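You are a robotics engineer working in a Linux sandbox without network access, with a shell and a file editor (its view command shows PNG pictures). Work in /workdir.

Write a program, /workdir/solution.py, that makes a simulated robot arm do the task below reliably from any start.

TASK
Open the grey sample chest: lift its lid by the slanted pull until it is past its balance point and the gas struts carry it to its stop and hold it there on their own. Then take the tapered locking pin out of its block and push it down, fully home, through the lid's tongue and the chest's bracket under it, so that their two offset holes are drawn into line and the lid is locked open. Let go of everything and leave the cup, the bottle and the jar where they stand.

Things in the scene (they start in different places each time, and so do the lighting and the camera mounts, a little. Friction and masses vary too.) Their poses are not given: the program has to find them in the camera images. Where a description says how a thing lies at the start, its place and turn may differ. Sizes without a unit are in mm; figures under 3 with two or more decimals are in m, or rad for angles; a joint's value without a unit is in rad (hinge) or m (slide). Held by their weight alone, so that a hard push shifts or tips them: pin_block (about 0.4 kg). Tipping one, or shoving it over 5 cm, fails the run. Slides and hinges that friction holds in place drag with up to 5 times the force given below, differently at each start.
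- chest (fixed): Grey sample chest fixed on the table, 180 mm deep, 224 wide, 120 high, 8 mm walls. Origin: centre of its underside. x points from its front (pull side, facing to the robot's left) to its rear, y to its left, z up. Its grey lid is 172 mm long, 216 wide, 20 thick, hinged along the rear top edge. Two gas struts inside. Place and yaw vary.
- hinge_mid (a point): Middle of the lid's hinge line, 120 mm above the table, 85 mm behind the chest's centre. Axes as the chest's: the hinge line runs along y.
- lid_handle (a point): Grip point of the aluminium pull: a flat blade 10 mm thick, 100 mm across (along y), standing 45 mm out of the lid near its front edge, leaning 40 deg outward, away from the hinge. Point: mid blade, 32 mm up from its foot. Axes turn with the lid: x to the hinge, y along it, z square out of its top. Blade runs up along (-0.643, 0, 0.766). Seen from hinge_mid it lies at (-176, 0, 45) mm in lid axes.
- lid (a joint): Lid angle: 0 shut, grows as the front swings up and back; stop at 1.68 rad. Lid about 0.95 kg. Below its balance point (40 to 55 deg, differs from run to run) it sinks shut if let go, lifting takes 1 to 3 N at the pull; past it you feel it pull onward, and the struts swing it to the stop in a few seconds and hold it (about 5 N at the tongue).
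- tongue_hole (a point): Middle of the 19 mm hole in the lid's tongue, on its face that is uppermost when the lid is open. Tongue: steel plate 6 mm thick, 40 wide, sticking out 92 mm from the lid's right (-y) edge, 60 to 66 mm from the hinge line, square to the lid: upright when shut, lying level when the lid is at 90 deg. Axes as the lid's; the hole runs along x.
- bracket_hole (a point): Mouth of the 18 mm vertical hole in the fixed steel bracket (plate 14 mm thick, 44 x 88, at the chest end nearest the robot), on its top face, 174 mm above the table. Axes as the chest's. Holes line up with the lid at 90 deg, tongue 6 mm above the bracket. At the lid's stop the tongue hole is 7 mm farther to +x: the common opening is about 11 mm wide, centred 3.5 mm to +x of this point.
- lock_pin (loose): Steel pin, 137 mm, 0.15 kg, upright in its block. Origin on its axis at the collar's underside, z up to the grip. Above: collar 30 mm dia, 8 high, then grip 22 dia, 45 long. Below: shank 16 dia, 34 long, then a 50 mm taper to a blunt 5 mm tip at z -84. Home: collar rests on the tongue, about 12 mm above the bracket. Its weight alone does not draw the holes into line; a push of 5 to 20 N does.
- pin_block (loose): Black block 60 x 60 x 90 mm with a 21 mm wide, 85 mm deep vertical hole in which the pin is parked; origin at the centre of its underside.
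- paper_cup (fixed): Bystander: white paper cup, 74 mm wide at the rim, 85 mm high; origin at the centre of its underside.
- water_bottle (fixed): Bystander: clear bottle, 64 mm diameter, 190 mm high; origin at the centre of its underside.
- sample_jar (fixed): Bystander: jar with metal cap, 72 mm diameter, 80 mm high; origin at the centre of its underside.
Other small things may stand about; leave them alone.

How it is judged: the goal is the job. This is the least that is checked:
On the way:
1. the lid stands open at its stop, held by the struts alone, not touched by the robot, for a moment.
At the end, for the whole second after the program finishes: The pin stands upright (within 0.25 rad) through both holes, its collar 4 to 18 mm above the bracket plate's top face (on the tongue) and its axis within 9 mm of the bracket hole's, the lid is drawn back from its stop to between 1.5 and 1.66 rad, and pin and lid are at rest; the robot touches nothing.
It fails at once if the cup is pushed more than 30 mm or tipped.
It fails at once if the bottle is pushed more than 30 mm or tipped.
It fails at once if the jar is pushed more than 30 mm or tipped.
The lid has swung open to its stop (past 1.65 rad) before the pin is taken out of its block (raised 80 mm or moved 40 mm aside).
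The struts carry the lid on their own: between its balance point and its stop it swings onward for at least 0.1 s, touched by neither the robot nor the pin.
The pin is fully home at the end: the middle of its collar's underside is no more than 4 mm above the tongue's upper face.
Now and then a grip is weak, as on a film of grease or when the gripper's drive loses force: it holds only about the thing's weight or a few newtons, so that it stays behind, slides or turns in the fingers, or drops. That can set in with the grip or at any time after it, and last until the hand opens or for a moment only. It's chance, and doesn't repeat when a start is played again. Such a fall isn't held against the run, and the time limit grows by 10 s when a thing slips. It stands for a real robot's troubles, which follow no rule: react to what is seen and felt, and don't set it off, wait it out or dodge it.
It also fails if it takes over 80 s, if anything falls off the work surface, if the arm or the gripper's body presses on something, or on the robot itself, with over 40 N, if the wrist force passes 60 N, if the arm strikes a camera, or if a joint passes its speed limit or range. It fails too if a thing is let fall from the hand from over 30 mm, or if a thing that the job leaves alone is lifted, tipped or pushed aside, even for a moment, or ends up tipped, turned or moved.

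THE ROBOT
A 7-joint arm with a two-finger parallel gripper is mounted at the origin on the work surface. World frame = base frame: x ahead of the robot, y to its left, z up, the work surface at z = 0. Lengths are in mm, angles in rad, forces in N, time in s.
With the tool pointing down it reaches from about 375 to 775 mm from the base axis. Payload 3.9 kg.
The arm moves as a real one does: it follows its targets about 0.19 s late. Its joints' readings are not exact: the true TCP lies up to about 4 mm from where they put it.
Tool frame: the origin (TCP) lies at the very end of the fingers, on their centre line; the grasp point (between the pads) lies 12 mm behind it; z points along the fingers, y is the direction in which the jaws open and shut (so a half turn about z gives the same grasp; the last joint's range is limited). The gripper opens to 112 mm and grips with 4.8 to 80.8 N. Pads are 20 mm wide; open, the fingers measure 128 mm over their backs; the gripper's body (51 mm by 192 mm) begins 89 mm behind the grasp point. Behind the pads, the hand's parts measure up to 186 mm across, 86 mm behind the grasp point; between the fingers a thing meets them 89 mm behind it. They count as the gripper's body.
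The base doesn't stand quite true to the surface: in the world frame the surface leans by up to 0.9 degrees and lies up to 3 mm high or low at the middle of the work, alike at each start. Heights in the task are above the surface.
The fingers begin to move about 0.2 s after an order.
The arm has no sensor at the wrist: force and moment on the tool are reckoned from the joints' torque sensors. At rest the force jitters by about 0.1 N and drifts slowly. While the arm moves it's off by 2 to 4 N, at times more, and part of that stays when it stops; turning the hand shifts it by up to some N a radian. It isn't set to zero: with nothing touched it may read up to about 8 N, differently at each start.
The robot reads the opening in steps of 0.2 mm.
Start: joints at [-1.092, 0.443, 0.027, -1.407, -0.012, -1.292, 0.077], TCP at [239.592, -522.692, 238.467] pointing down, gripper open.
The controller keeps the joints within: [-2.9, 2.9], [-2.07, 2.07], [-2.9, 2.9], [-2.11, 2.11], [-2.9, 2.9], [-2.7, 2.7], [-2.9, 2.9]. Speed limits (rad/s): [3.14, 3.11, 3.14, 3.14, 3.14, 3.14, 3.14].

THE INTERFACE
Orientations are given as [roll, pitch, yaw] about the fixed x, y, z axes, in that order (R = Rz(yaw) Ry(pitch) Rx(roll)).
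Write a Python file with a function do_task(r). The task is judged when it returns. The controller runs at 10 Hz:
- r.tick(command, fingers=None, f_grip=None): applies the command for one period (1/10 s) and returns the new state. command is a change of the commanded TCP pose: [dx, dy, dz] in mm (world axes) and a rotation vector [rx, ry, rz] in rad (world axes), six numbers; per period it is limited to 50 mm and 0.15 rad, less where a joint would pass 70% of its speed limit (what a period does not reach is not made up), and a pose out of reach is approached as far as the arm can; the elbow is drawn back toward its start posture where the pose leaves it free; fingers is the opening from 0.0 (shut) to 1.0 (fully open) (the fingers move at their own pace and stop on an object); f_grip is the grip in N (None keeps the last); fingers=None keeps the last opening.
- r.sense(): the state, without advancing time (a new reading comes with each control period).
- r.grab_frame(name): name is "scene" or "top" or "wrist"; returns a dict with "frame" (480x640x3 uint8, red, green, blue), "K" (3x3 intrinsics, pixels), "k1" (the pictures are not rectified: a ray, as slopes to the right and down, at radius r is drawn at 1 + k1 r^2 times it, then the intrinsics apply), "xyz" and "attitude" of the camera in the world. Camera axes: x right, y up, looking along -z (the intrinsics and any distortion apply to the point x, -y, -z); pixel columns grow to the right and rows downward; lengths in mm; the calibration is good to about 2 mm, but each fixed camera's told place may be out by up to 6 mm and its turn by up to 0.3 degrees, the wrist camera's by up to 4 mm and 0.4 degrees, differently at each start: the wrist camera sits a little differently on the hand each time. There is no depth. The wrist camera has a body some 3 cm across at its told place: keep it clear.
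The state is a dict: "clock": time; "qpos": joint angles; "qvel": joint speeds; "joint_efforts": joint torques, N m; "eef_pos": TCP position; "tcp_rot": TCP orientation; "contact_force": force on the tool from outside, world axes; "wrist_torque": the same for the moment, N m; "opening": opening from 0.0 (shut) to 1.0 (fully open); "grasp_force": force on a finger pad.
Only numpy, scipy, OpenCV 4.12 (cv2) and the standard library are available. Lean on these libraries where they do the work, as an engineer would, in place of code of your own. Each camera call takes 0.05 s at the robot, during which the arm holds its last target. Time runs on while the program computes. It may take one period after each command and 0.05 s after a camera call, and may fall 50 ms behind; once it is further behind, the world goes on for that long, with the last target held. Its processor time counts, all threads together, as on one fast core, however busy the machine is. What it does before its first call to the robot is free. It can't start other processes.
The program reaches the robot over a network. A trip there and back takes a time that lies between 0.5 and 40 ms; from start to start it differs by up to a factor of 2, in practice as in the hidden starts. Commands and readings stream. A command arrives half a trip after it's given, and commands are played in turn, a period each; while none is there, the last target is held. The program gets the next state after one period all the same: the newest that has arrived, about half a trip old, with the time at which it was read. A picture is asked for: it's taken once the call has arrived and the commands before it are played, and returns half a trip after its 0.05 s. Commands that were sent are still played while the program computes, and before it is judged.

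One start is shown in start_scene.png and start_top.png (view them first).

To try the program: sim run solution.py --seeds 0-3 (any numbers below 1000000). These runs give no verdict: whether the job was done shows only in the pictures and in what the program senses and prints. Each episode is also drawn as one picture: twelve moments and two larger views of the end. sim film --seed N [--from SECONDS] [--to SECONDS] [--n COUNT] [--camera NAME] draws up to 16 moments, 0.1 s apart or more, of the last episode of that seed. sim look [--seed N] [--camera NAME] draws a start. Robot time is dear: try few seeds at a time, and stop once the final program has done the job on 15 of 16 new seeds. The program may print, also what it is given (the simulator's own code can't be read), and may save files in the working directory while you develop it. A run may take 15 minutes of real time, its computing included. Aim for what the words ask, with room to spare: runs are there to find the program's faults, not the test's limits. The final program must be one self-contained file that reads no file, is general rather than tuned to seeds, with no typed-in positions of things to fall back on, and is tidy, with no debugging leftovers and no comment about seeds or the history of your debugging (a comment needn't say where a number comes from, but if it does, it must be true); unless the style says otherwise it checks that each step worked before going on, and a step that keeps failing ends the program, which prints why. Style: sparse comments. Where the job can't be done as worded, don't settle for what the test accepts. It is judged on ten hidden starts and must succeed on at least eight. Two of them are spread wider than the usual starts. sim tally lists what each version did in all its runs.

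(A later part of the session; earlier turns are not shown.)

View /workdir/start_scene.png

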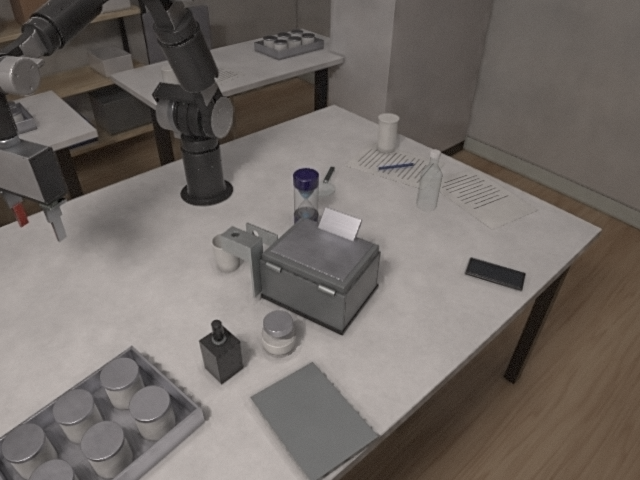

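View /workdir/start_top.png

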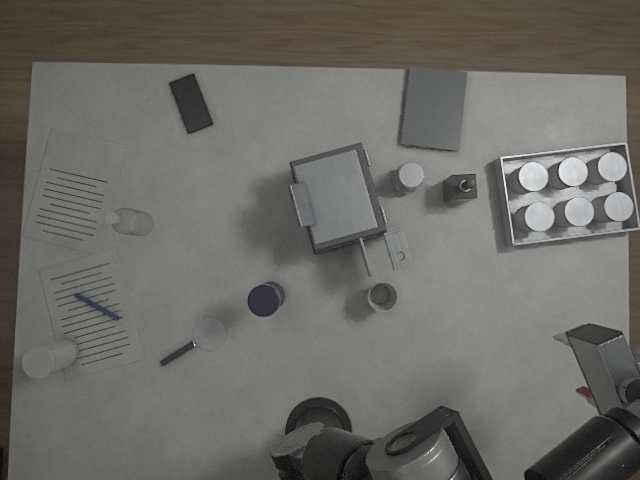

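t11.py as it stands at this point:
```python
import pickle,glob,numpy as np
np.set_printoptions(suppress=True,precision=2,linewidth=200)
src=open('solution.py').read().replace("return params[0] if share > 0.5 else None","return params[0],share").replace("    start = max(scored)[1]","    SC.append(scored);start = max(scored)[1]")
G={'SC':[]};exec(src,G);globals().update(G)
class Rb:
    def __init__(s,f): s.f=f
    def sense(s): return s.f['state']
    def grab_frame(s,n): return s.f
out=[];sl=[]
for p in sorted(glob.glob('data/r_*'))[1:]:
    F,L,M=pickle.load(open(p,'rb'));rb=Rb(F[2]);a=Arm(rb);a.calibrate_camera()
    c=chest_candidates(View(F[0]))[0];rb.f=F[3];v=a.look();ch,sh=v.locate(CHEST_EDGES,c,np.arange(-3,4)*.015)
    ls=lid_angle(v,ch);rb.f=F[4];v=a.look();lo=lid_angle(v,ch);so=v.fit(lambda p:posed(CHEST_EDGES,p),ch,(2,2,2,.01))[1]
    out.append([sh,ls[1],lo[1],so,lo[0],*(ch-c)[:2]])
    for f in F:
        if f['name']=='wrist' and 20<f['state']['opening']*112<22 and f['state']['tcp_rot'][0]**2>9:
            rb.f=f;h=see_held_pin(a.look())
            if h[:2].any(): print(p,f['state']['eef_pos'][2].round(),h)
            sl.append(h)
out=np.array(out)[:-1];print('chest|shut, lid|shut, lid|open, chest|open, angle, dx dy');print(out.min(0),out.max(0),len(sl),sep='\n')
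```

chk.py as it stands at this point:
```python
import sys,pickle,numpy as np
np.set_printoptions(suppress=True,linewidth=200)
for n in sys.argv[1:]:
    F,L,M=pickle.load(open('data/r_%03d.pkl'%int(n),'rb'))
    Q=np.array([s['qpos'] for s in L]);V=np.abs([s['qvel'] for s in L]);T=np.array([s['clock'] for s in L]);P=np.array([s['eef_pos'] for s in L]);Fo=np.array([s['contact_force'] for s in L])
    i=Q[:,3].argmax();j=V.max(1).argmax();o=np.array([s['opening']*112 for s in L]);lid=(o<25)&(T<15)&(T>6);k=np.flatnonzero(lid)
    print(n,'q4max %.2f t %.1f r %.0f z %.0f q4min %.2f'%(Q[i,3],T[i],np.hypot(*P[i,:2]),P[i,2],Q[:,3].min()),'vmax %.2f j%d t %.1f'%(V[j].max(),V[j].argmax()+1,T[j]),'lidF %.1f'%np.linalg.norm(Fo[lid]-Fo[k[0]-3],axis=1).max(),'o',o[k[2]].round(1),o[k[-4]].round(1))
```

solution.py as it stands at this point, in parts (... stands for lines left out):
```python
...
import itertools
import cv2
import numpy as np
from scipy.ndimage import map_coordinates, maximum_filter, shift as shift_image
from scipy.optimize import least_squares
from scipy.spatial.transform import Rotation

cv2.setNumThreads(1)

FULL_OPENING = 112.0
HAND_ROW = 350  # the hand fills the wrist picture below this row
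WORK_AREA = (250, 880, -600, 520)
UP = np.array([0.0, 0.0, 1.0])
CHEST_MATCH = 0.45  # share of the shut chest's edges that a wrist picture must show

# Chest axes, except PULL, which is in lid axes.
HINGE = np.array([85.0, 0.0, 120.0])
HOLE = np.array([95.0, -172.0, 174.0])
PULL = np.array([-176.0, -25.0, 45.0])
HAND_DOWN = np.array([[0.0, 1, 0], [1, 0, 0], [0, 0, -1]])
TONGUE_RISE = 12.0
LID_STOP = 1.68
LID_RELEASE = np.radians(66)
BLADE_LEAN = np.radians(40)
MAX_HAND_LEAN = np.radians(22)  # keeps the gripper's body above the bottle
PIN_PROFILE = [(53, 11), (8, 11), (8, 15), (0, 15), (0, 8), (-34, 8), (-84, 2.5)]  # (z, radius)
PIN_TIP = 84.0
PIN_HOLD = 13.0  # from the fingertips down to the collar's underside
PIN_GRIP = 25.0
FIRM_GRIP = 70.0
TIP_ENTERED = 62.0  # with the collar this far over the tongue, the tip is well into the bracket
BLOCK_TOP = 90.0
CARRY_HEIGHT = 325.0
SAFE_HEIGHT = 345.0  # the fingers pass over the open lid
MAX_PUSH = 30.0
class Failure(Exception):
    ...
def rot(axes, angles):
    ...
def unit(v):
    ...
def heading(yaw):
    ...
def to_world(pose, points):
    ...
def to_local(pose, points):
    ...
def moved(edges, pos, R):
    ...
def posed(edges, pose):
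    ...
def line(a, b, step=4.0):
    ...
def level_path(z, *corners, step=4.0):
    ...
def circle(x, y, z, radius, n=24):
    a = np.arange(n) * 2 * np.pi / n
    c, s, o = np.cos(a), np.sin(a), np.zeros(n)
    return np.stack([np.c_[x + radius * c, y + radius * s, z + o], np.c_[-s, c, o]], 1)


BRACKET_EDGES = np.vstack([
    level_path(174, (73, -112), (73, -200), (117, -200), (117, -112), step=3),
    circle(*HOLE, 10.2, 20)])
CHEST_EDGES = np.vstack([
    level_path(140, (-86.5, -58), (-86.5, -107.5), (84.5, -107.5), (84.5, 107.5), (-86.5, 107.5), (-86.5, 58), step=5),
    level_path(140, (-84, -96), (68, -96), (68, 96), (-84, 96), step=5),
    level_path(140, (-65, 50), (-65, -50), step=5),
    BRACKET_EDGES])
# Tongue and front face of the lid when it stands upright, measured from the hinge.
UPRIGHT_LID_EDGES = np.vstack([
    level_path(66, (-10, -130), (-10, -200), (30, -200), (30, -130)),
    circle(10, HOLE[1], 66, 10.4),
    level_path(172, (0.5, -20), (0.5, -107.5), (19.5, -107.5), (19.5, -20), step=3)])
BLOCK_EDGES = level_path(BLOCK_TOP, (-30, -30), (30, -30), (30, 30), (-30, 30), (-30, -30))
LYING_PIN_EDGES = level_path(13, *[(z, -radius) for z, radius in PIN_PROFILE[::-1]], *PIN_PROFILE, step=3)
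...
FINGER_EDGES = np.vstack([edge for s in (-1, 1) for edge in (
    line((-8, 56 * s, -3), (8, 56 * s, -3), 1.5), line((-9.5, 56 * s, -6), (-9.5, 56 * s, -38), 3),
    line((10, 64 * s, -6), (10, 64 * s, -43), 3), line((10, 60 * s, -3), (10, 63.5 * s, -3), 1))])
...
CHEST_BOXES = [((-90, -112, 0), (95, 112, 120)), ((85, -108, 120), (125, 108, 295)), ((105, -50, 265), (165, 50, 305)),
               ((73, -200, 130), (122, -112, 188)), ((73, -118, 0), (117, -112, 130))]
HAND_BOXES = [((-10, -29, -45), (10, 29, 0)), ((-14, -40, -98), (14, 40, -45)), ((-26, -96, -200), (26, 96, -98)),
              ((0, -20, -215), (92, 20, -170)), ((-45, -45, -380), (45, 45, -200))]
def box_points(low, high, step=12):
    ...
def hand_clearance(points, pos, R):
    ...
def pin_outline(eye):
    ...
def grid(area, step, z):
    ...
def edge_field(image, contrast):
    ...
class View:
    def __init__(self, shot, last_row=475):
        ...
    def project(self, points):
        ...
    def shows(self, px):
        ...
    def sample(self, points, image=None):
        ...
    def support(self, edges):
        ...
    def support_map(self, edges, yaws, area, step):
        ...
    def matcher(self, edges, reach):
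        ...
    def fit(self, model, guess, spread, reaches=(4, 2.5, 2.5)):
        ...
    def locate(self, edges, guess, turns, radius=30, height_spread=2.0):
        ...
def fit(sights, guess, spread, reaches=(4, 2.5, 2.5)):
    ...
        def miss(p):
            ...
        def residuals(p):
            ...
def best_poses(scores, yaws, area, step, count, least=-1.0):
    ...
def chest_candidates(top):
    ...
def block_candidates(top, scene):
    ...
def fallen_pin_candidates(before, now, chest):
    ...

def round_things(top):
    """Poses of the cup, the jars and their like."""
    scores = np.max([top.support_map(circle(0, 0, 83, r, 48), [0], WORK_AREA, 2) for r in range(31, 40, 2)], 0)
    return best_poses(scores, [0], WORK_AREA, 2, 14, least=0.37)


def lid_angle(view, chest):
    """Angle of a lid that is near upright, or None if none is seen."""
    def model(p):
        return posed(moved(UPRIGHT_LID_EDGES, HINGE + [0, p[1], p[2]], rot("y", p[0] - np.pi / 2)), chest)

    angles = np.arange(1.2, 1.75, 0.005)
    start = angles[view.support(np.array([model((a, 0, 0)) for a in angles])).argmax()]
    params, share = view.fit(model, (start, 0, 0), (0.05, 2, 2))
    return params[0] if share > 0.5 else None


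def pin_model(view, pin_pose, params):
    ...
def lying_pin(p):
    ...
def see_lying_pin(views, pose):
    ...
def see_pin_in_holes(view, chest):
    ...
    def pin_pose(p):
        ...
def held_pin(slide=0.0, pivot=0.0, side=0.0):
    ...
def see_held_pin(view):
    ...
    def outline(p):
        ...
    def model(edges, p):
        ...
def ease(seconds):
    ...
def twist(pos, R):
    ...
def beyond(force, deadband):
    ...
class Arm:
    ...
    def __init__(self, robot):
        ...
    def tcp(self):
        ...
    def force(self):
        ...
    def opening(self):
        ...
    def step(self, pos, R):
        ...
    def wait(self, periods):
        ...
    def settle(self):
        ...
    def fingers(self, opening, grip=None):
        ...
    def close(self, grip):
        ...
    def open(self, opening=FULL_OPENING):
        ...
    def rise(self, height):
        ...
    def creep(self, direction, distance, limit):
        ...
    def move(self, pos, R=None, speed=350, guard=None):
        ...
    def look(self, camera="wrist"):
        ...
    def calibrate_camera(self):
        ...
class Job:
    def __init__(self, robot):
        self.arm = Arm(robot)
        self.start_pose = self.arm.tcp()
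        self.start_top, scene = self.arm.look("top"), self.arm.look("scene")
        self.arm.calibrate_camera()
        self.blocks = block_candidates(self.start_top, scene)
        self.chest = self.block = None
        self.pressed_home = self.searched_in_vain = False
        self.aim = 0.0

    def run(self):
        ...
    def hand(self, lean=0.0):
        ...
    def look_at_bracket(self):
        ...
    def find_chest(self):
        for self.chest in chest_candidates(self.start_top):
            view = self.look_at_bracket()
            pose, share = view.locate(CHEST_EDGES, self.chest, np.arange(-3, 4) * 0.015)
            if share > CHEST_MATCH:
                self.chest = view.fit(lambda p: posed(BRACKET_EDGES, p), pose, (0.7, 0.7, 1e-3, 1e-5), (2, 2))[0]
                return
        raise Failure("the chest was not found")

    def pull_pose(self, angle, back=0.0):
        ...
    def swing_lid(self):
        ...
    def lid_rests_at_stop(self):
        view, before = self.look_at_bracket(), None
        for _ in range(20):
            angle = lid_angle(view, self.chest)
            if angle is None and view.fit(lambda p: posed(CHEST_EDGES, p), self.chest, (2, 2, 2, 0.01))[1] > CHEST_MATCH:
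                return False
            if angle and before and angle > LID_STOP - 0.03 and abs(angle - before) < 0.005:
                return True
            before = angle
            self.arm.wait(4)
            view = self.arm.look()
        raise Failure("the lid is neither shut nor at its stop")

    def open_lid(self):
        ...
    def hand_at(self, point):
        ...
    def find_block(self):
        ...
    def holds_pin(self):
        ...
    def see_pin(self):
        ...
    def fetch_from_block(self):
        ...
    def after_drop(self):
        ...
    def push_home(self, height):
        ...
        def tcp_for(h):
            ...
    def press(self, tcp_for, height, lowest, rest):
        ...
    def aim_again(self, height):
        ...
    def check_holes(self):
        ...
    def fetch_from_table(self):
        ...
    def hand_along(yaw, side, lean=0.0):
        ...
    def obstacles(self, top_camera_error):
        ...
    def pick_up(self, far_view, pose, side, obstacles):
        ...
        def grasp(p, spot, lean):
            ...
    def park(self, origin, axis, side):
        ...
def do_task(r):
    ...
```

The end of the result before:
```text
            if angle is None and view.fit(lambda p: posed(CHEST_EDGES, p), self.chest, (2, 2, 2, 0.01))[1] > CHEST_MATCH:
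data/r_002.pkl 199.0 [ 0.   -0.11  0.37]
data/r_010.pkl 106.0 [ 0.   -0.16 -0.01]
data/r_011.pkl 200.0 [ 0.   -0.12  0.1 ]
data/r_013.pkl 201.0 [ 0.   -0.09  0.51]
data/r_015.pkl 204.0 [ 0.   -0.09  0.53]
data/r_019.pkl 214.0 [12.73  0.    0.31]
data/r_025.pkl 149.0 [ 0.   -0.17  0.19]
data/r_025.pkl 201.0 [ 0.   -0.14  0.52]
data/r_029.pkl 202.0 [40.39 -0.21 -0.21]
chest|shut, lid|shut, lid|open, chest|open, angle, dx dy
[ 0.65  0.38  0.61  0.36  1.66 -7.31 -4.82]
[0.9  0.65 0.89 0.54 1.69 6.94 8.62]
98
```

```bash
cd /workdir; python3 - <<'E'
s=open('solution.py').read()
def rep(a,b,n=1):
    global s
    assert s.count(a)==n,(s.count(a),a); s=s.replace(a,b)
rep("CHEST_EDGES = np.vstack([\n    level_path(140","SHUT_LID_EDGES = np.vstack([\n    level_path(140")
rep('''(-65, -50), step=5),
    BRACKET_EDGES])
''','''(-65, -50), step=5)])
CHEST_EDGES = np.vstack([SHUT_LID_EDGES, BRACKET_EDGES])
''')
rep('''            angle = lid_angle(view, self.chest)
            if angle is None and view.fit(lambda p: posed(CHEST_EDGES, p), self.chest, (2, 2, 2, 0.01))[1] > CHEST_MATCH:
                return False
''','''            if lid_is_shut(view, self.chest):
                return False
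            angle = lid_angle(view, self.chest)
''')
rep('''def lid_angle(''','''def lid_is_shut(view, chest):
    return view.fit(lambda pose: posed(SHUT_LID_EDGES, pose), chest, (0.5, 0.5, 0.5, 0.002), (2.5, 2))[1] > 0.45


def lid_angle(''')
rep("CHEST_MATCH = 0.45  # share of the shut chest's edges that a wrist picture must show\n","")
rep("share > CHEST_MATCH","share > 0.45")
open('solution.py','w').write(s)
t=open('t11.py').read()
t=t.replace("so=v.fit(lambda p:posed(CHEST_EDGES,p),ch,(2,2,2,.01))[1]","so=S(v,ch)").replace("ls=lid_angle(v,ch);","ls=lid_angle(v,ch);sh=S(v,ch);").replace("out=[];","S=lambda v,c:v.fit(lambda pose: posed(SHUT_LID_EDGES, pose), c, (0.5, 0.5, 0.5, 0.002), (2.5, 2))[1]\nout=[];").replace("for f in F:\n","for f in []:\n").replace("out=np.array(out)[:-1]","print(out[-1]);out=np.array(out)[:-1]")
open('t11.py','w').write(t)
E
python3 t11.py
```

```text
[np.float64(0.703125), np.float64(0.3474576271186441), np.float64(0.36065573770491804), np.float64(0.7651515151515151), np.float64(1.6009017223555835), np.float64(5.393610982961604), np.float64(5.21142506734207)]
chest|shut, lid|shut, lid|open, chest|open, angle, dx dy
[ 0.64  0.38  0.61  0.25  1.66 -7.31 -4.82]
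[0.9  0.65 0.89 0.57 1.69 6.94 8.62]
0
```

```bash
cd /workdir; sed -i 's/^S=lambda.*/S=lambda v,c:v.support(posed(SHUT_LID_EDGES,v.fit(lambda pose: posed(SHUT_LID_EDGES, pose), c, (0.5, 0.5, 0.5, 0.002), (2.5, 2))[0]))/' t11.py; echo "print(out[:,[0,3]].T)" >> t11.py; python3 t11.py; cat > t12.py <<'E'
exec(open('t11.py').read().split('S=lambda')[0])
o=[]
for p in sorted(glob.glob('data/r_*'))[1:]:
    F,L,M=pickle.load(open(p,'rb'));rb=Rb(F[2]);a=Arm(rb);a.calibrate_camera()
    c=chest_candidates(View(F[0]))[0];rb.f=F[3];v=a.look();ch,sh=v.locate(CHEST_EDGES,c,np.arange(-3,4)*.015)
    rb.f=F[4];w=a.look();P=to_world(ch,grid((-80,60,-100,0),2,140))
    o.append(cv2.matchTemplate(v.sample(P),w.sample(P),cv2.TM_CCOEFF_NORMED)[0,0])
    P=to_world(ch,grid((-110,80,-130,0),2,140));o.append(cv2.matchTemplate(v.sample(P),w.sample(P),cv2.TM_CCOEFF_NORMED)[0,0])
print(np.array(o).reshape(-1,2).T)
E
python3 t12.py
```

```text
[np.float64(0.3764451501464378), np.float64(0.3474576271186441), np.float64(0.36065573770491804), np.float64(0.36863221845400734), np.float64(1.6009017223555835), np.float64(5.393610982961604), np.float64(5.21142506734207)]
chest|shut, lid|shut, lid|open, chest|open, angle, dx dy
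[ 0.31  0.38  0.61  0.09  1.66 -7.31 -4.82]
[0.46 0.65 0.89 0.21 1.69 6.94 8.62]
0
[[0.41 0.46 0.44 0.37 0.38 0.43 0.44 0.44 0.43 0.45 0.43 0.41 0.42 0.45 0.45 0.42 0.41 0.42 0.41 0.38 0.42 0.38 0.42 0.31 0.34 0.41 0.37 0.4  0.42]
 [0.17 0.19 0.09 0.2  0.19 0.16 0.17 0.16 0.16 0.18 0.14 0.2  0.16 0.19 0.21 0.16 0.14 0.18 0.19 0.19 0.18 0.19 0.15 0.09 0.12 0.21 0.13 0.15 0.11]]
[[ 0.12  0.15  0.05 -0.05 -0.02  0.15  0.04  0.04  0.15  0.07  0.19 -0.01  0.1   0.14  0.13  0.23  0.02  0.14 -0.04 -0.04  0.09  0.29 -0.01 -0.11  0.08  0.07  0.16  0.16  0.13  0.97]
 [ 0.01 -0.01 -0.06  0.08  0.01  0.03  0.21  0.21  0.03  0.03  0.02  0.22 -0.07 -0.02 -0.02 -0.06 -0.1   0.15  0.02  0.13  0.01 -0.01  0.    0.07 -0.    0.18  0.03 -0.05 -0.06  0.91]]
```

```bash
cd /workdir; python3 - <<'E'
s=open('solution.py').read()
def rep(a,b,n=1):
    global s
    assert s.count(a)==n,(s.count(a),a); s=s.replace(a,b)
rep("SHUT_LID_EDGES = np.vstack([\n    level_path(140","CHEST_EDGES = np.vstack([\n    level_path(140")
rep('''(-65, -50), step=5)])
CHEST_EDGES = np.vstack([SHUT_LID_EDGES, BRACKET_EDGES])
''','''(-65, -50), step=5),
    BRACKET_EDGES])
''')
rep('''def lid_is_shut(view, chest):
    return view.fit(lambda pose: posed(SHUT_LID_EDGES, pose), chest, (0.5, 0.5, 0.5, 0.002), (2.5, 2))[1] > 0.45
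''','''def lid_is_shut(view, shut_view, chest):
    lid = to_world(chest, grid((-80, 60, -100, 0), 2, 140))
    return cv2.matchTemplate(view.sample(lid), shut_view.sample(lid), cv2.TM_CCOEFF_NORMED)[0, 0] > 0.65
''')
rep("lid_is_shut(view, self.chest)","lid_is_shut(view, self.shut_view, self.chest)")
rep("self.chest = self.block = None","self.chest = self.block = self.shut_view = None")
rep('''(0.7, 0.7, 1e-3, 1e-5), (2, 2))[0]
''','''(0.7, 0.7, 1e-3, 1e-5), (2, 2))[0]
                self.shut_view = view
''')
open('solution.py','w').write(s)
E
sed -n '/^def lid_is_shut/,/def pull_pose/p' solution.py; sim run solution.py --seeds 100-107
```

```text
def lid_is_shut(view, shut_view, chest):
    lid = to_world(chest, grid((-80, 60, -100, 0), 2, 140))
    return cv2.matchTemplate(view.sample(lid), shut_view.sample(lid), cv2.TM_CCOEFF_NORMED)[0, 0] > 0.65


def lid_angle(view, chest):
    """Angle of a lid that is near upright, or None if none is seen."""
    def model(p):
        return posed(moved(UPRIGHT_LID_EDGES, HINGE + [0, p[1], p[2]], rot("y", p[0] - np.pi / 2)), chest)

    angles = np.arange(1.2, 1.75, 0.005)
    start = angles[view.support(np.array([model((a, 0, 0)) for a in angles])).argmax()]
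    params, share = view.fit(model, (start, 0, 0), (0.05, 2, 2))
    return params[0] if share > 0.5 else None


def pin_model(view, pin_pose, params):
    """The pin's outline in a view as a function of the parameters of pin_pose, for values near params."""
    origin, axes = pin_pose(params)
    edges = pin_outline((view.pos - origin) @ axes)
    return lambda p: moved(edges, *pin_pose(p))


def lying_pin(p):
    """Origin and axes of a pin at p[:3] whose grip points along yaw p[3] and rises by p[4]."""
    return p[:3], rot("yz", [np.pi / 2 - p[4], p[3]])


def see_lying_pin(views, pose):
    fits = []
    for rise in (-0.09, 0.0, 0.14):  # resting on the grip, on the collar, on the tip
        start = np.r_[pose[:2], 16, pose[3], rise]
        fits.append(fit([(v, pin_model(v, lying_pin, start)) for v in views], start, (5, 5, 1, 0.1, 0.05)))
    return max(fits, key=lambda f: f[1])[0]


def see_pin_in_holes(view, chest):
    """(height of the collar over the tongue, lean along x, lean along y) of a pin in the holes, or None."""
    def pin_pose(p):
        axes = rot("z", chest[3]) @ rot("yx", [p[1], -p[2]])
        return to_world(chest, HOLE + [1.5 + p[3], p[4], 3]) + (p[0] + TONGUE_RISE - 3) * axes[:, 2], axes

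    scored, heights = [], np.arange(-2, 56, 3.0)
    for leans in itertools.product(np.arange(-0.05, 0.6, 0.05), np.arange(-0.24, 0.25, 0.06)):
        origin, axes = pin_pose((0, *leans, 0, 0))
        edges = pin_outline((view.pos - origin) @ axes)
        edges = edges[edges[:, 0, 2] >= 0]
        scores = view.support(np.array([moved(edges, origin + h * axes[:, 2], axes) for h in heights]))
        scored.append((scores.max(), (heights[scores.argmax()], *leans, 0, 0), edges))
    score, start, edges = max(scored, key=lambda s: s[0])
    params, _ = view.fit(lambda p: moved(edges, *pin_pose(p)), start, (4, 0.05, 0.05, 1.5, 1.5), (3, 2))
    return params[:3] if score > 0.4 else None


def held_pin(slide=0.0, pivot=0.0, side=0.0):
    """Origin and axes, in the tool frame, of a pin that has slid and pivoted between the pads."""
    turn = rot("y", pivot)
    pads = np.array([0, side, -14.0])
    return pads + turn[:, 2] * (PIN_HOLD + 14 + slide), turn @ np.diag([1.0, -1, -1])


def see_held_pin(view):
    """(slide, pivot, side) of the pin in the fingers; a slide or pivot within the picture's noise counts as none."""
    pos, R = view.tool

    def outline(p):
        origin, axes = held_pin(*p)
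        edges = pin_outline(((view.pos - pos) @ R - origin) @ axes)
        return edges[np.abs(edges[:, 0, 1]) < 9.5]

    def model(edges, p):
        return moved(moved(edges, *held_pin(*p)), pos, R)

    scored = []
    for pivot in np.arange(-0.3, 0.31, 0.03):
        edges, slides = outline((0, pivot)), np.arange(-8, 38.0)
        scores = view.support(np.array([model(edges, (s, pivot)) for s in slides]))
        scores -= 0.5 * abs(pivot) + 0.002 * np.abs(slides)
        scored.append((scores.max(), (slides[scores.argmax()], pivot, 0)))
    start = max(scored)[1]
    edges = outline(start)
    hold = view.fit(lambda p: model(edges, p), start, (4, 0.02, 1), (2.5, 2))[0]
    return np.where(np.abs(hold) > (8, 0.09, 0), hold, 0)


# ---------------------------------------------------------------- motion

def ease(seconds):
    n = int(seconds * 10) + 2
    return (1 - np.cos(np.pi * np.arange(1, n + 1) / n)) / 2


def twist(pos, R):
    """Turn of a downward hand away from the arm's plane, which the last joint has to make."""
    return np.angle(complex(*R[:2, 0]) / complex(*pos[:2]))


def beyond(force, deadband):
    return force - np.clip(force, -deadband, deadband)


class Arm:
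    """Keeps track of the commanded pose (pos, R)."""

    def __init__(self, robot):
        self.robot, self.state = robot, robot.sense()
        self.pos, self.R = self.tcp()
        self.hand = {}
        self.capped = False
        self.gripping = False
        self.last_held_at = self.pos
        self.mount_pos = self.mount_R = self.mount_error = None

    def tcp(self):
        return np.array(self.state["eef_pos"]), rot("xyz", self.state["tcp_rot"])

    def force(self):
        return np.array(self.state["contact_force"])

    def opening(self):
        return self.state["opening"] * FULL_OPENING

    def step(self, pos, R):
        command = np.r_[pos - self.pos, Rotation.from_matrix(R @ self.R.T).as_rotvec()]
        self.state = self.robot.tick(command, **self.hand)
        self.pos, self.R = np.array(pos, float), R
        self.capped |= np.abs(self.state["qvel"]).max() > 1.9
        if self.gripping and self.opening() > 8:
            self.last_held_at = self.tcp()[0]
            if self.state["grasp_force"] < 0.4 * self.hand["f_grip"] < 0.4 * FIRM_GRIP:
                print("the grip has weakened; tightening it")
                self.hand["f_grip"] = FIRM_GRIP

    def wait(self, periods):
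        for _ in range(periods):
            self.step(self.pos, self.R)

    def settle(self):
        """Comes to rest in free space, making up any motion that the controller has cut short."""
        self.wait(4)
        pos, R = self.tcp()
        turn = Rotation.from_matrix(R @ self.R.T).magnitude()
        if self.capped or np.linalg.norm(pos - self.pos) > 6 or turn > 0.03:
            self.wait(3)
            goal = self.pos, self.R
            self.pos, self.R = self.tcp()
            self.capped = False
            self.move(*goal)
            self.wait(4)

    def fingers(self, opening, grip=None):
        self.hand = {"fingers": opening / FULL_OPENING, "f_grip": grip}
        self.gripping = False

    def close(self, grip):
        self.fingers(0, grip)
        self.wait(4)
        for _ in range(12):
            before = self.opening()
            self.wait(1)
            if abs(self.opening() - before) < 0.5:
                break
        self.gripping = grip >= PIN_GRIP
        return self.opening()

    def open(self, opening=FULL_OPENING):
        self.fingers(opening)
        self.wait(5)

    def rise(self, height):
        if self.pos[2] < height - 10:
            self.move(np.r_[self.pos[:2], height])

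    def creep(self, direction, distance, limit):
        """Advances slowly until a contact of limit N; returns whether there was one."""
        rest = self.force()
        for _ in range(int(distance / 1.2)):
            self.step(self.pos + 1.2 * direction, self.R)
            if (rest - self.force()) @ direction > limit:
                self.step(self.pos + ((self.tcp()[0] - self.pos) @ direction - 3) * direction, self.R)
                self.wait(2)
                return True
        return False

    def move(self, pos, R=None, speed=350, guard=None):
        """Straight move. With a guard in N it backs off from a contact and returns False."""
        R = self.R if R is None else R
        first, last = twist(self.pos, self.R), twist(pos, R)
        if abs(last - first) > 2.6 and max(self.R[2, 2], R[2, 2]) < -0.9:
            # The shorter way round could run the last joint into its limit.
            middle = (self.pos + pos) / 2
            self.move(middle, rot("xz", [np.pi, np.arctan2(middle[1], middle[0]) + (first + last) / 2]), speed)
        start, start_R, rest = self.pos, self.R, self.force()
        turn = Rotation.from_matrix(R @ start_R.T).as_rotvec()
        distance = np.linalg.norm(pos - start)
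        for u in ease(max(1.6 * distance / speed, 1.25 * np.linalg.norm(turn), np.sqrt(distance / 130))):
            self.step(start + u * (pos - start), Rotation.from_rotvec(u * turn).as_matrix() @ start_R)
            if guard and np.linalg.norm(self.force() - rest) > guard:
                self.step(self.tcp()[0] - 4 * unit(pos - start), self.R)
                self.wait(3)
                return False
        return True

    def look(self, camera="wrist"):
        if camera != "wrist":
            return View(self.robot.grab_frame(camera))
        view = View(self.robot.grab_frame(camera), HAND_ROW)
        R = view.R @ self.mount_R.T
        view.tool = view.pos - R @ self.mount_pos, R
        view.pos += R @ self.mount_error
        return view

    def calibrate_camera(self):
        """Finds the shift of the wrist camera that puts the open fingers where they are seen."""
        view = View(self.robot.grab_frame("wrist"), HAND_ROW)
        pos, R = self.tcp()
        self.mount_pos, self.mount_R = (view.pos - pos) @ R, R.T @ view.R
        fits = [view.fit(lambda shift: moved(FINGER_EDGES, pos - R @ shift, R), (x, y, 0), (6, 6, 4), (5, 3, 2))
                for x in (-3, 0, 3) for y in (-3, 0, 3)]
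        self.mount_error, share = max(fits, key=lambda f: f[1])
        if share < 0.5:
            raise Failure("the fingers are not seen in the wrist picture")


# ---------------------------------------------------------------- the job

class Job:
    def __init__(self, robot):
        self.arm = Arm(robot)
        self.start_pose = self.arm.tcp()
        self.start_top, scene = self.arm.look("top"), self.arm.look("scene")
        self.arm.calibrate_camera()
        self.blocks = block_candidates(self.start_top, scene)
        self.chest = self.block = self.shut_view = None
        self.pressed_home = self.searched_in_vain = False
        self.aim = 0.0

    def run(self):
        self.find_chest()
        self.open_lid()
        step = self.fetch_from_block
        for _ in range(9):
            step = step()
            if step is None:
                return
        raise Failure("the pin could not be brought home")

    def hand(self, lean=0.0):
        """Hand pointing down, jaws across the hinge line, camera on the side away from the robot."""
        return rot("z", self.chest[3]) @ rot("y", lean) @ HAND_DOWN

    def look_at_bracket(self):
        self.arm.move(to_world(self.chest, HOLE + 125 * UP), self.hand())
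        self.arm.settle()
        return self.arm.look()

    def find_chest(self):
        for self.chest in chest_candidates(self.start_top):
            view = self.look_at_bracket()
            pose, share = view.locate(CHEST_EDGES, self.chest, np.arange(-3, 4) * 0.015)
            if share > 0.45:
                self.chest = view.fit(lambda p: posed(BRACKET_EDGES, p), pose, (0.7, 0.7, 1e-3, 1e-5), (2, 2))[0]
                self.shut_view = view
                return
        raise Failure("the chest was not found")

    def pull_pose(self, angle, back=0.0):
seed 100: ran (39.93 s, 1.73 s of it while the program computed)
  peaks (forces smoothed over 0.04 s; joint_speed as a share of its limit): {'wrist_N': 30.13, 'joint_speed': 0.22}
  printed:
    The pin is home and the lid is locked open at 1.62 rad.
seed 101: ran (38.6 s, 1.23 s of it while the program computed)
  peaks (forces smoothed over 0.04 s; joint_speed as a share of its limit): {'wrist_N': 29.5, 'joint_speed': 0.28}
  printed:
    The pin is home and the lid is locked open at 1.64 rad.
seed 102: ran (38.3 s, 1.68 s of it while the program computed)
  peaks (forces smoothed over 0.04 s; joint_speed as a share of its limit): {'wrist_N': 31.22, 'joint_speed': 0.26}
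  printed:
    The pin is home and the lid is locked open at 1.63 rad.
seed 103: ran (37.72 s, 1.77 s of it while the program computed)
  peaks (forces smoothed over 0.04 s; joint_speed as a share of its limit): {'wrist_N': 29.16, 'joint_speed': 0.35}
  printed:
    The pin is home and the lid is locked open at 1.63 rad.
seed 104: ran (41.76 s, 1.7 s of it while the program computed)
  peaks (forces smoothed over 0.04 s; joint_speed as a share of its limit): {'wrist_N': 30.16, 'joint_speed': 0.26}
  printed:
    The pin is home and the lid is locked open at 1.64 rad.
seed 105: ran (40.69 s, 1.78 s of it while the program computed)
  peaks (forces smoothed over 0.04 s; joint_speed as a share of its limit): {'wrist_N': 32.04, 'joint_speed': 0.24}
  printed:
    The pin is home and the lid is locked open at 1.65 rad.
seed 106: ran (39.49 s, 1.47 s of it while the program computed)
  peaks (forces smoothed over 0.04 s; joint_speed as a share of its limit): {'wrist_N': 30.21, 'joint_speed': 0.24}
  printed:
    The pin is home and the lid is locked open at 1.63 rad.
seed 107: ran (41.64 s, 1.52 s of it while the program computed)
  peaks (forces smoothed over 0.04 s; joint_speed as a share of its limit): {'wrist_N': 32.4, 'joint_speed': 0.25}
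  printed:
    The pin is home and the lid is locked open at 1.63 rad.
seed 100 drawn, picture: /workdir/pics/film_62_100.png
seed 101 drawn, picture: /workdir/pics/film_62_101.png
seed 102 drawn, picture: /workdir/pics/film_62_102.png
seed 103 drawn, picture: /workdir/pics/film_62_103.png
seed 104 drawn, picture: /workdir/pics/film_62_104.png
seed 105 drawn, picture: /workdir/pics/film_62_105.png
seed 106 drawn, picture: /workdir/pics/film_62_106.png
seed 107 drawn, picture: /workdir/pics/film_62_107.png
8 run
```

```bash
cd /workdir; cat > t13.py <<'E'
exec(open('t11.py').read().split('S=lambda')[0])
for n in [1,2,3,4,10,11,12,13,14,15,16,17,18,19,21,22,25,26,27,28,29]:
    F,L,M=pickle.load(open('data/r_%03d.pkl'%n,'rb'));rb=Rb(F[2]);a=Arm(rb);a.calibrate_camera()
    c=chest_candidates(View(F[0]))[0];rb.f=F[3];v=a.look();ch,sh=v.locate(CHEST_EDGES,c,np.arange(-3,4)*.015)
    p0=F[3]['state']['eef_pos'];K=[f for f in F[4:] if f['name']=='wrist' and np.linalg.norm(f['state']['eef_pos']-p0)<15 and f['state']['opening']>.9]
    st=[f for f in K if f['state']['clock']<19][-1];rb.f=st;A=a.look();rb.f=K[-1];B=a.look()
    def prof(v,z,x0,x1,y0,y1): return np.gradient(v.sample(to_world(ch,grid((x0,x1,y0,y1),.25,z))).mean(0)).astype('f4')[None]
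    def sh(z,x0,x1,y0,y1): return cv2.matchTemplate(prof(B,z,x0-15,x1+15,y0,y1),prof(A,z,x0,x1,y0,y1),cv2.TM_CCORR_NORMED).argmax()*.25-15
    d=sh(290,99,128,-100,-50)-sh(120,-60,-10,-100,-30)
    print(n,'shift %.2f -> %.3f'%(d,1.68+d/170),'| fit %.3f %.3f'%(lid_angle(A,ch)[0],lid_angle(B,ch)[0]))
E
python3 t13.py; sim run solution.py --seeds 108-115 | grep -v drawn
```

View /workdir/pics/film_62_105.png

```text
1 shift -7.50 -> 1.636 | fit 1.672 1.639
2 shift -7.50 -> 1.636 | fit 1.669 1.637
3 shift -7.75 -> 1.634 | fit 1.678 1.626
4 shift -6.25 -> 1.643 | fit 1.676 1.637
10 shift -7.25 -> 1.637 | fit 1.674 1.631
11 shift -7.25 -> 1.637 | fit 1.679 1.634
12 shift -6.25 -> 1.643 | fit 1.685 1.645
13 shift -6.75 -> 1.640 | fit 1.666 1.632
14 shift -7.25 -> 1.637 | fit 1.664 1.627
15 shift -8.00 -> 1.633 | fit 1.686 1.631
16 shift -7.50 -> 1.636 | fit 1.683 1.636
17 shift -7.50 -> 1.636 | fit 1.674 1.628
18 shift -7.25 -> 1.637 | fit 1.681 1.632
19 shift -6.75 -> 1.640 | fit 1.673 1.632
21 shift -7.75 -> 1.634 | fit 1.676 1.630
22 shift -7.50 -> 1.636 | fit 1.687 1.640
25 shift -7.25 -> 1.637 | fit 1.670 1.630
26 shift -7.25 -> 1.637 | fit 1.679 1.634
27 shift -7.00 -> 1.639 | fit 1.684 1.638
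28 shift -7.50 -> 1.636 | fit 1.676 1.630
29 shift -6.75 -> 1.640 | fit 1.686 1.634
seed 108: ran (40.35 s, 1.76 s of it while the program computed)
  peaks (forces smoothed over 0.04 s; joint_speed as a share of its limit): {'wrist_N': 32.27, 'joint_speed': 0.24}
  printed:
    The pin is home and the lid is locked open at 1.64 rad.
seed 109: ran (38.9 s, 1.79 s of it while the program computed)
  peaks (forces smoothed over 0.04 s; joint_speed as a share of its limit): {'wrist_N': 27.04, 'joint_speed': 0.28}
  printed:
    The pin is home and the lid is locked open at 1.63 rad.
seed 110: ran (38.86 s, 1.75 s of it while the program computed)
  peaks (forces smoothed over 0.04 s; joint_speed as a share of its limit): {'wrist_N': 29.3, 'joint_speed': 0.3}
  printed:
    The pin is home and the lid is locked open at 1.64 rad.
seed 111: ran (38.68 s, 1.71 s of it while the program computed)
  peaks (forces smoothed over 0.04 s; joint_speed as a share of its limit): {'wrist_N': 30.83, 'joint_speed': 0.34}
  printed:
    The pin is home and the lid is locked open at 1.64 rad.
seed 112: ran (40.07 s, 1.32 s of it while the program computed)
  peaks (forces smoothed over 0.04 s; joint_speed as a share of its limit): {'wrist_N': 28.78, 'joint_speed': 0.2}
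  printed:
    The pin is home and the lid is locked open at 1.62 rad.
seed 113: ran (37.51 s, 1.01 s of it while the program computed)
  peaks (forces smoothed over 0.04 s; joint_speed as a share of its limit): {'wrist_N': 29.76, 'joint_speed': 0.27}
  printed:
    The pin is home and the lid is locked open at 1.63 rad.
seed 114: ran (38.31 s, 1.65 s of it while the program computed)
  peaks (forces smoothed over 0.04 s; joint_speed as a share of its limit): {'wrist_N': 30.15, 'joint_speed': 0.3}
  printed:
    The pin is home and the lid is locked open at 1.63 rad.
seed 115: ran (39.68 s, 1.84 s of it while the program computed)
  peaks (forces smoothed over 0.04 s; joint_speed as a share of its limit): {'wrist_N': 30.68, 'joint_speed': 0.29}
  printed:
    The pin is home and the lid is locked open at 1.63 rad.
8 run
```

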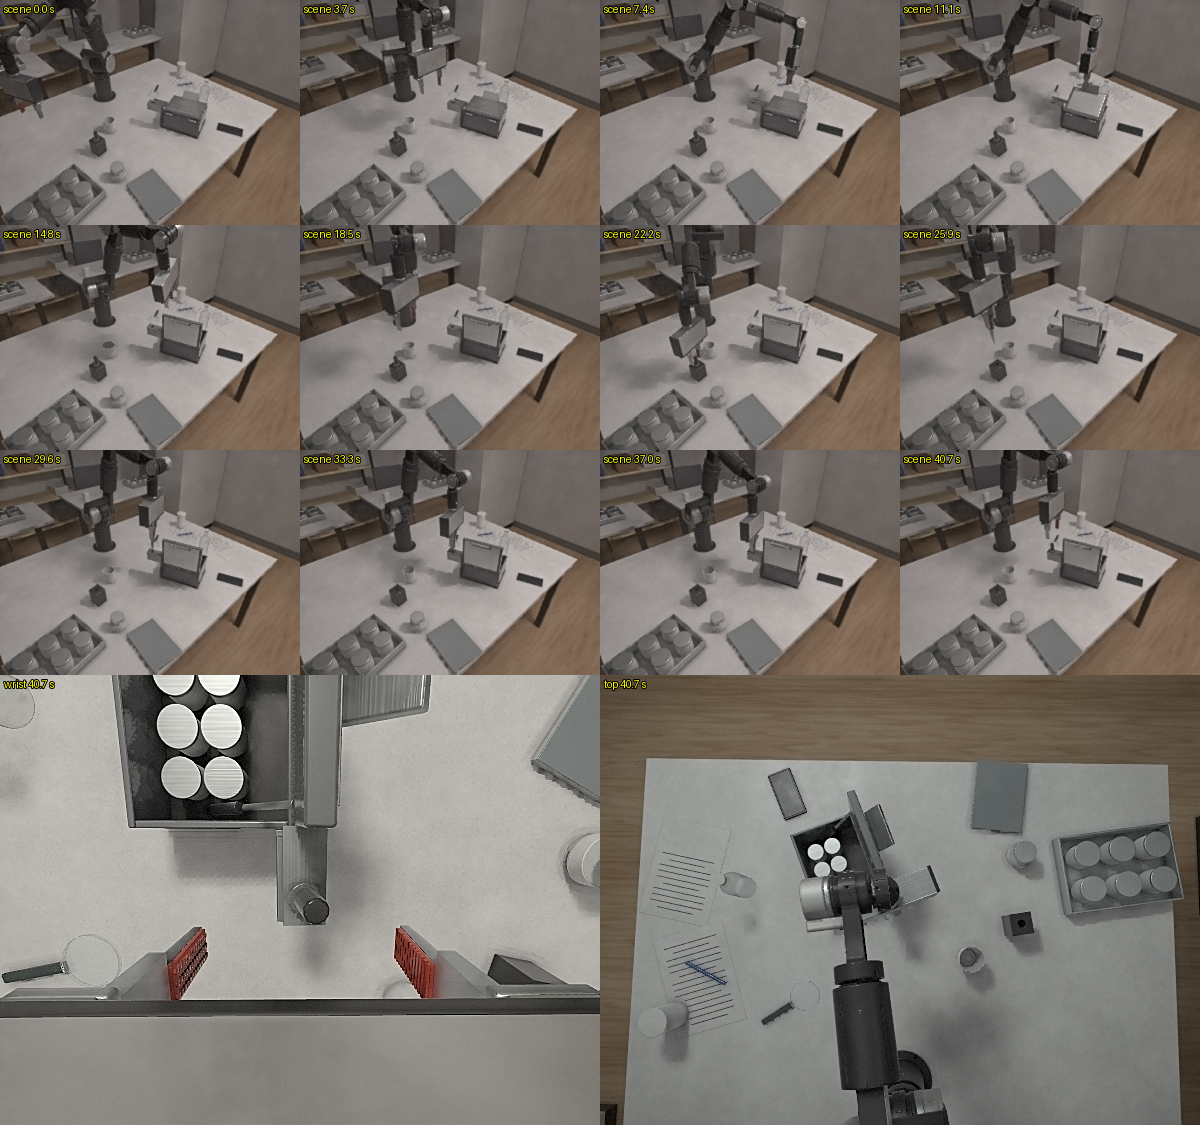

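```bash
cd /workdir; python3 -c "
import cv2,glob,numpy as np
I=[]
for s in range(100,116):
  im=cv2.imread(glob.glob('pics/film_*_%d.png'%s)[-1]);t=np.hstack([cv2.resize(im[700:1000,170:420],(200,240)),cv2.resize(im[720:1050,680:1120],(280,240))]);cv2.putText(t,str(s),(4,232),0,.6,(0,0,255),2);I.append(t)
cv2.imwrite('a.png',np.vstack([np.hstack(I[i:i+4]) for i in range(0,16,4)]))"; sim tally | tail -25; grep -n -i -e dbg -e seed -e 'open(.*\.p' solution.py; wc -l solution.py; mkdir -p dev && mv p0.py p1.py m1.py t*.py vis.py ctl.py rec.py inj.py hack*.py lib.py fk.py ik.py chk.py show.py dev.py with_dbg.py log.txt data dev/; ls
```

View /workdir/a.png

```text
versions 1-5: 26 runs
version 6, dev.py: 1 runs, on seeds 5; peak wrist force 13 N, highest fall 24 mm, largest shift of a thing to be left alone 1 mm
version 7, dev.py: 2 runs, on seeds 6-7; peak wrist force 16 N, highest fall 172 mm, largest shift of a thing to be left alone 1 mm
version 8, dev.py: 4 runs, on seeds 6-9; peak wrist force 33 N, highest fall 184 mm, largest shift of a thing to be left alone 39 mm
version 9, dev.py: 8 runs, on seeds 20-27; peak wrist force 34 N, highest fall 0 mm, largest shift of a thing to be left alone 1 mm
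version 10, dev.py: 2 runs, on seeds 10-11; peak wrist force 31 N, highest fall 145 mm, largest shift of a thing to be left alone 3 mm
version 11, dev.py: 2 runs, on seeds 12-13; peak wrist force 37 N, highest fall 32 mm, largest shift of a thing to be left alone 2 mm
version 12, dev.py: 4 runs, on seeds 14-17; peak wrist force 44 N, highest fall 203 mm, largest shift of a thing to be left alone 2 mm
version 13, dev.py: 1 runs, on seeds 18; peak wrist force 32 N, highest fall 0 mm, largest shift of a thing to be left alone 1 mm
version 14, dev.py: 1 runs, on seeds 19; peak wrist force 30 N, highest fall 0 mm, largest shift of a thing to be left alone 1 mm
version 15, dev.py: 2 runs, on seeds 28-29; peak wrist force 29 N, highest fall 18 mm, largest shift of a thing to be left alone 1 mm
version 16, dev.py: 1 runs, on seeds 30; peak wrist force 29 N, highest fall 0 mm, largest shift of a thing to be left alone 1 mm
version 17, solution.py as it stands: 16 runs, on seeds 100-115; peak wrist force 32 N, highest fall 0 mm, largest shift of a thing to be left alone 2 mm
884 solution.py
a.png
b.png
dev
pics
solution.py
start_scene.png
start_top.png
```

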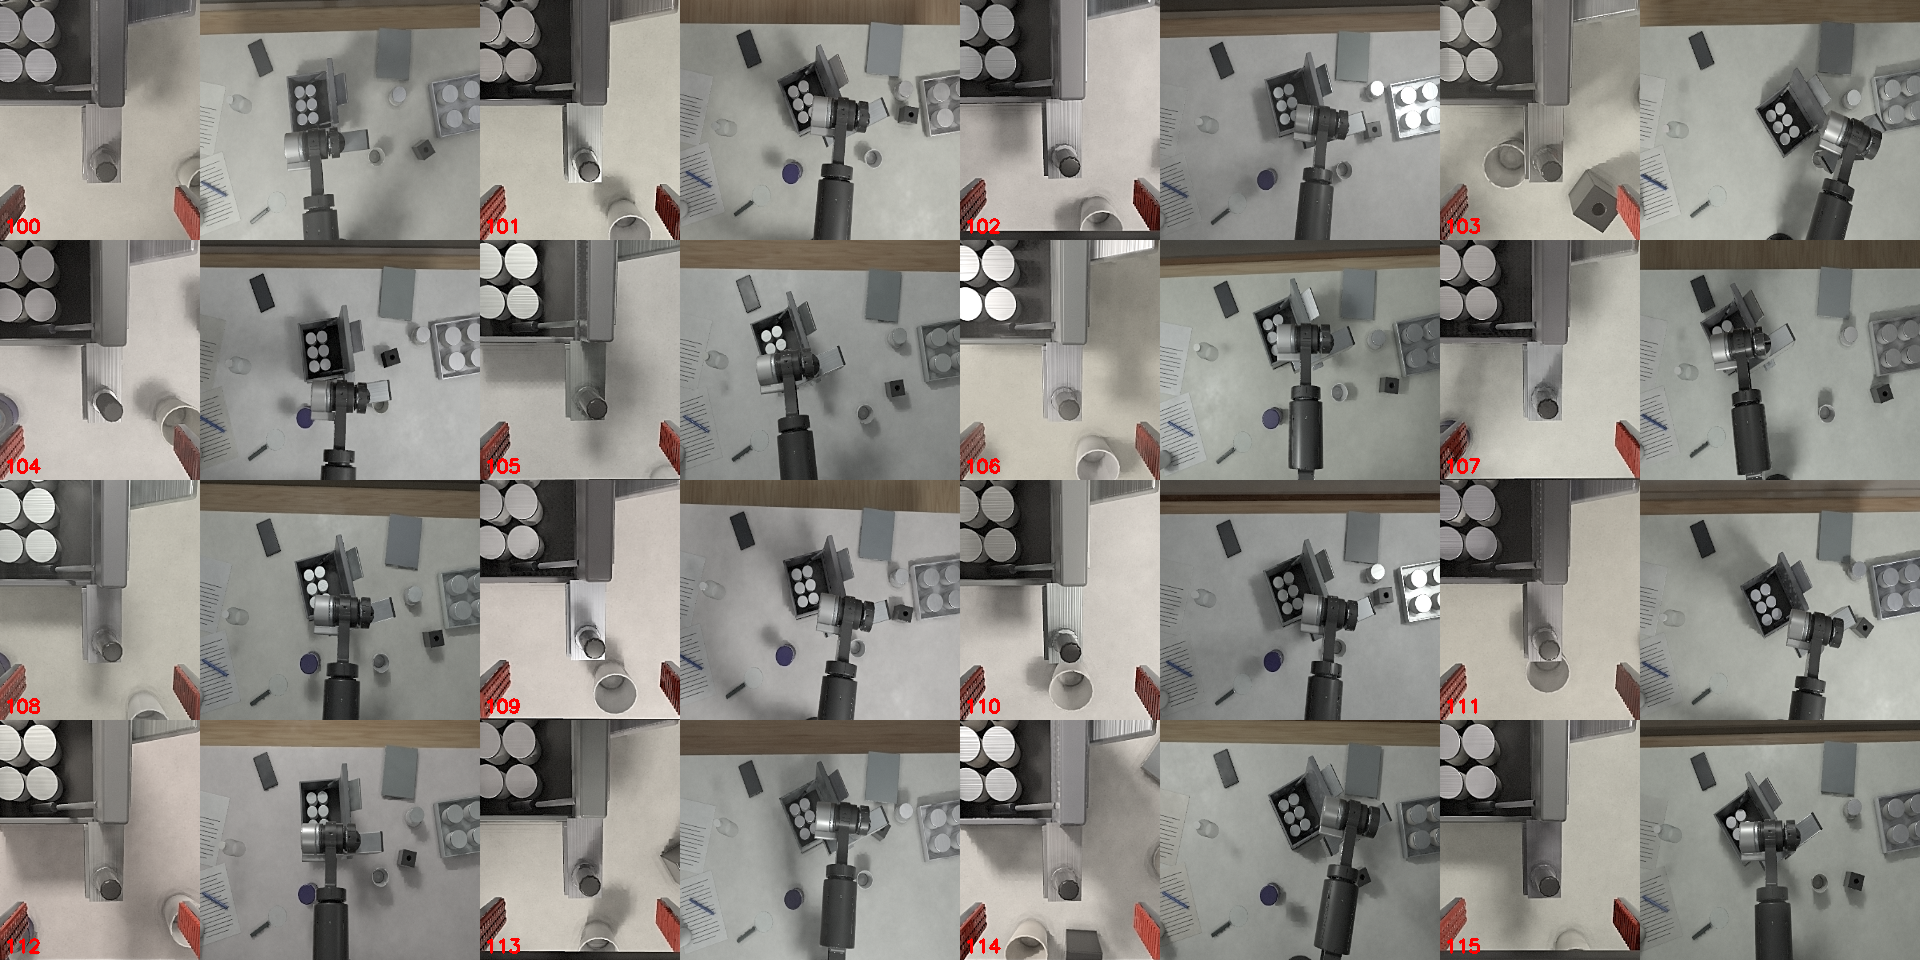

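```bash
cd /workdir; rm -f a.png b.png; python3 - <<'E'
import dis,builtins,types,re,solution as S
src=open('solution.py').read()
def walk(c):
    for i in dis.get_instructions(c):
        if i.opname=='LOAD_GLOBAL' and not hasattr(S,i.argval) and not hasattr(builtins,i.argval): print('undefined',i.argval,c.co_name)
    for k in c.co_consts:
        if isinstance(k,types.CodeType): walk(k)
walk(compile(src,'s','exec'))
print('unused',[n for n in re.findall(r'(?m)^\s*def (\w+)|^([A-Z_]+) =',src) for n in n if n and len(re.findall(r'\b'+n+r'\b',src))<2])
E
rm -rf __pycache__
```

```text
unused ['do_task']
```

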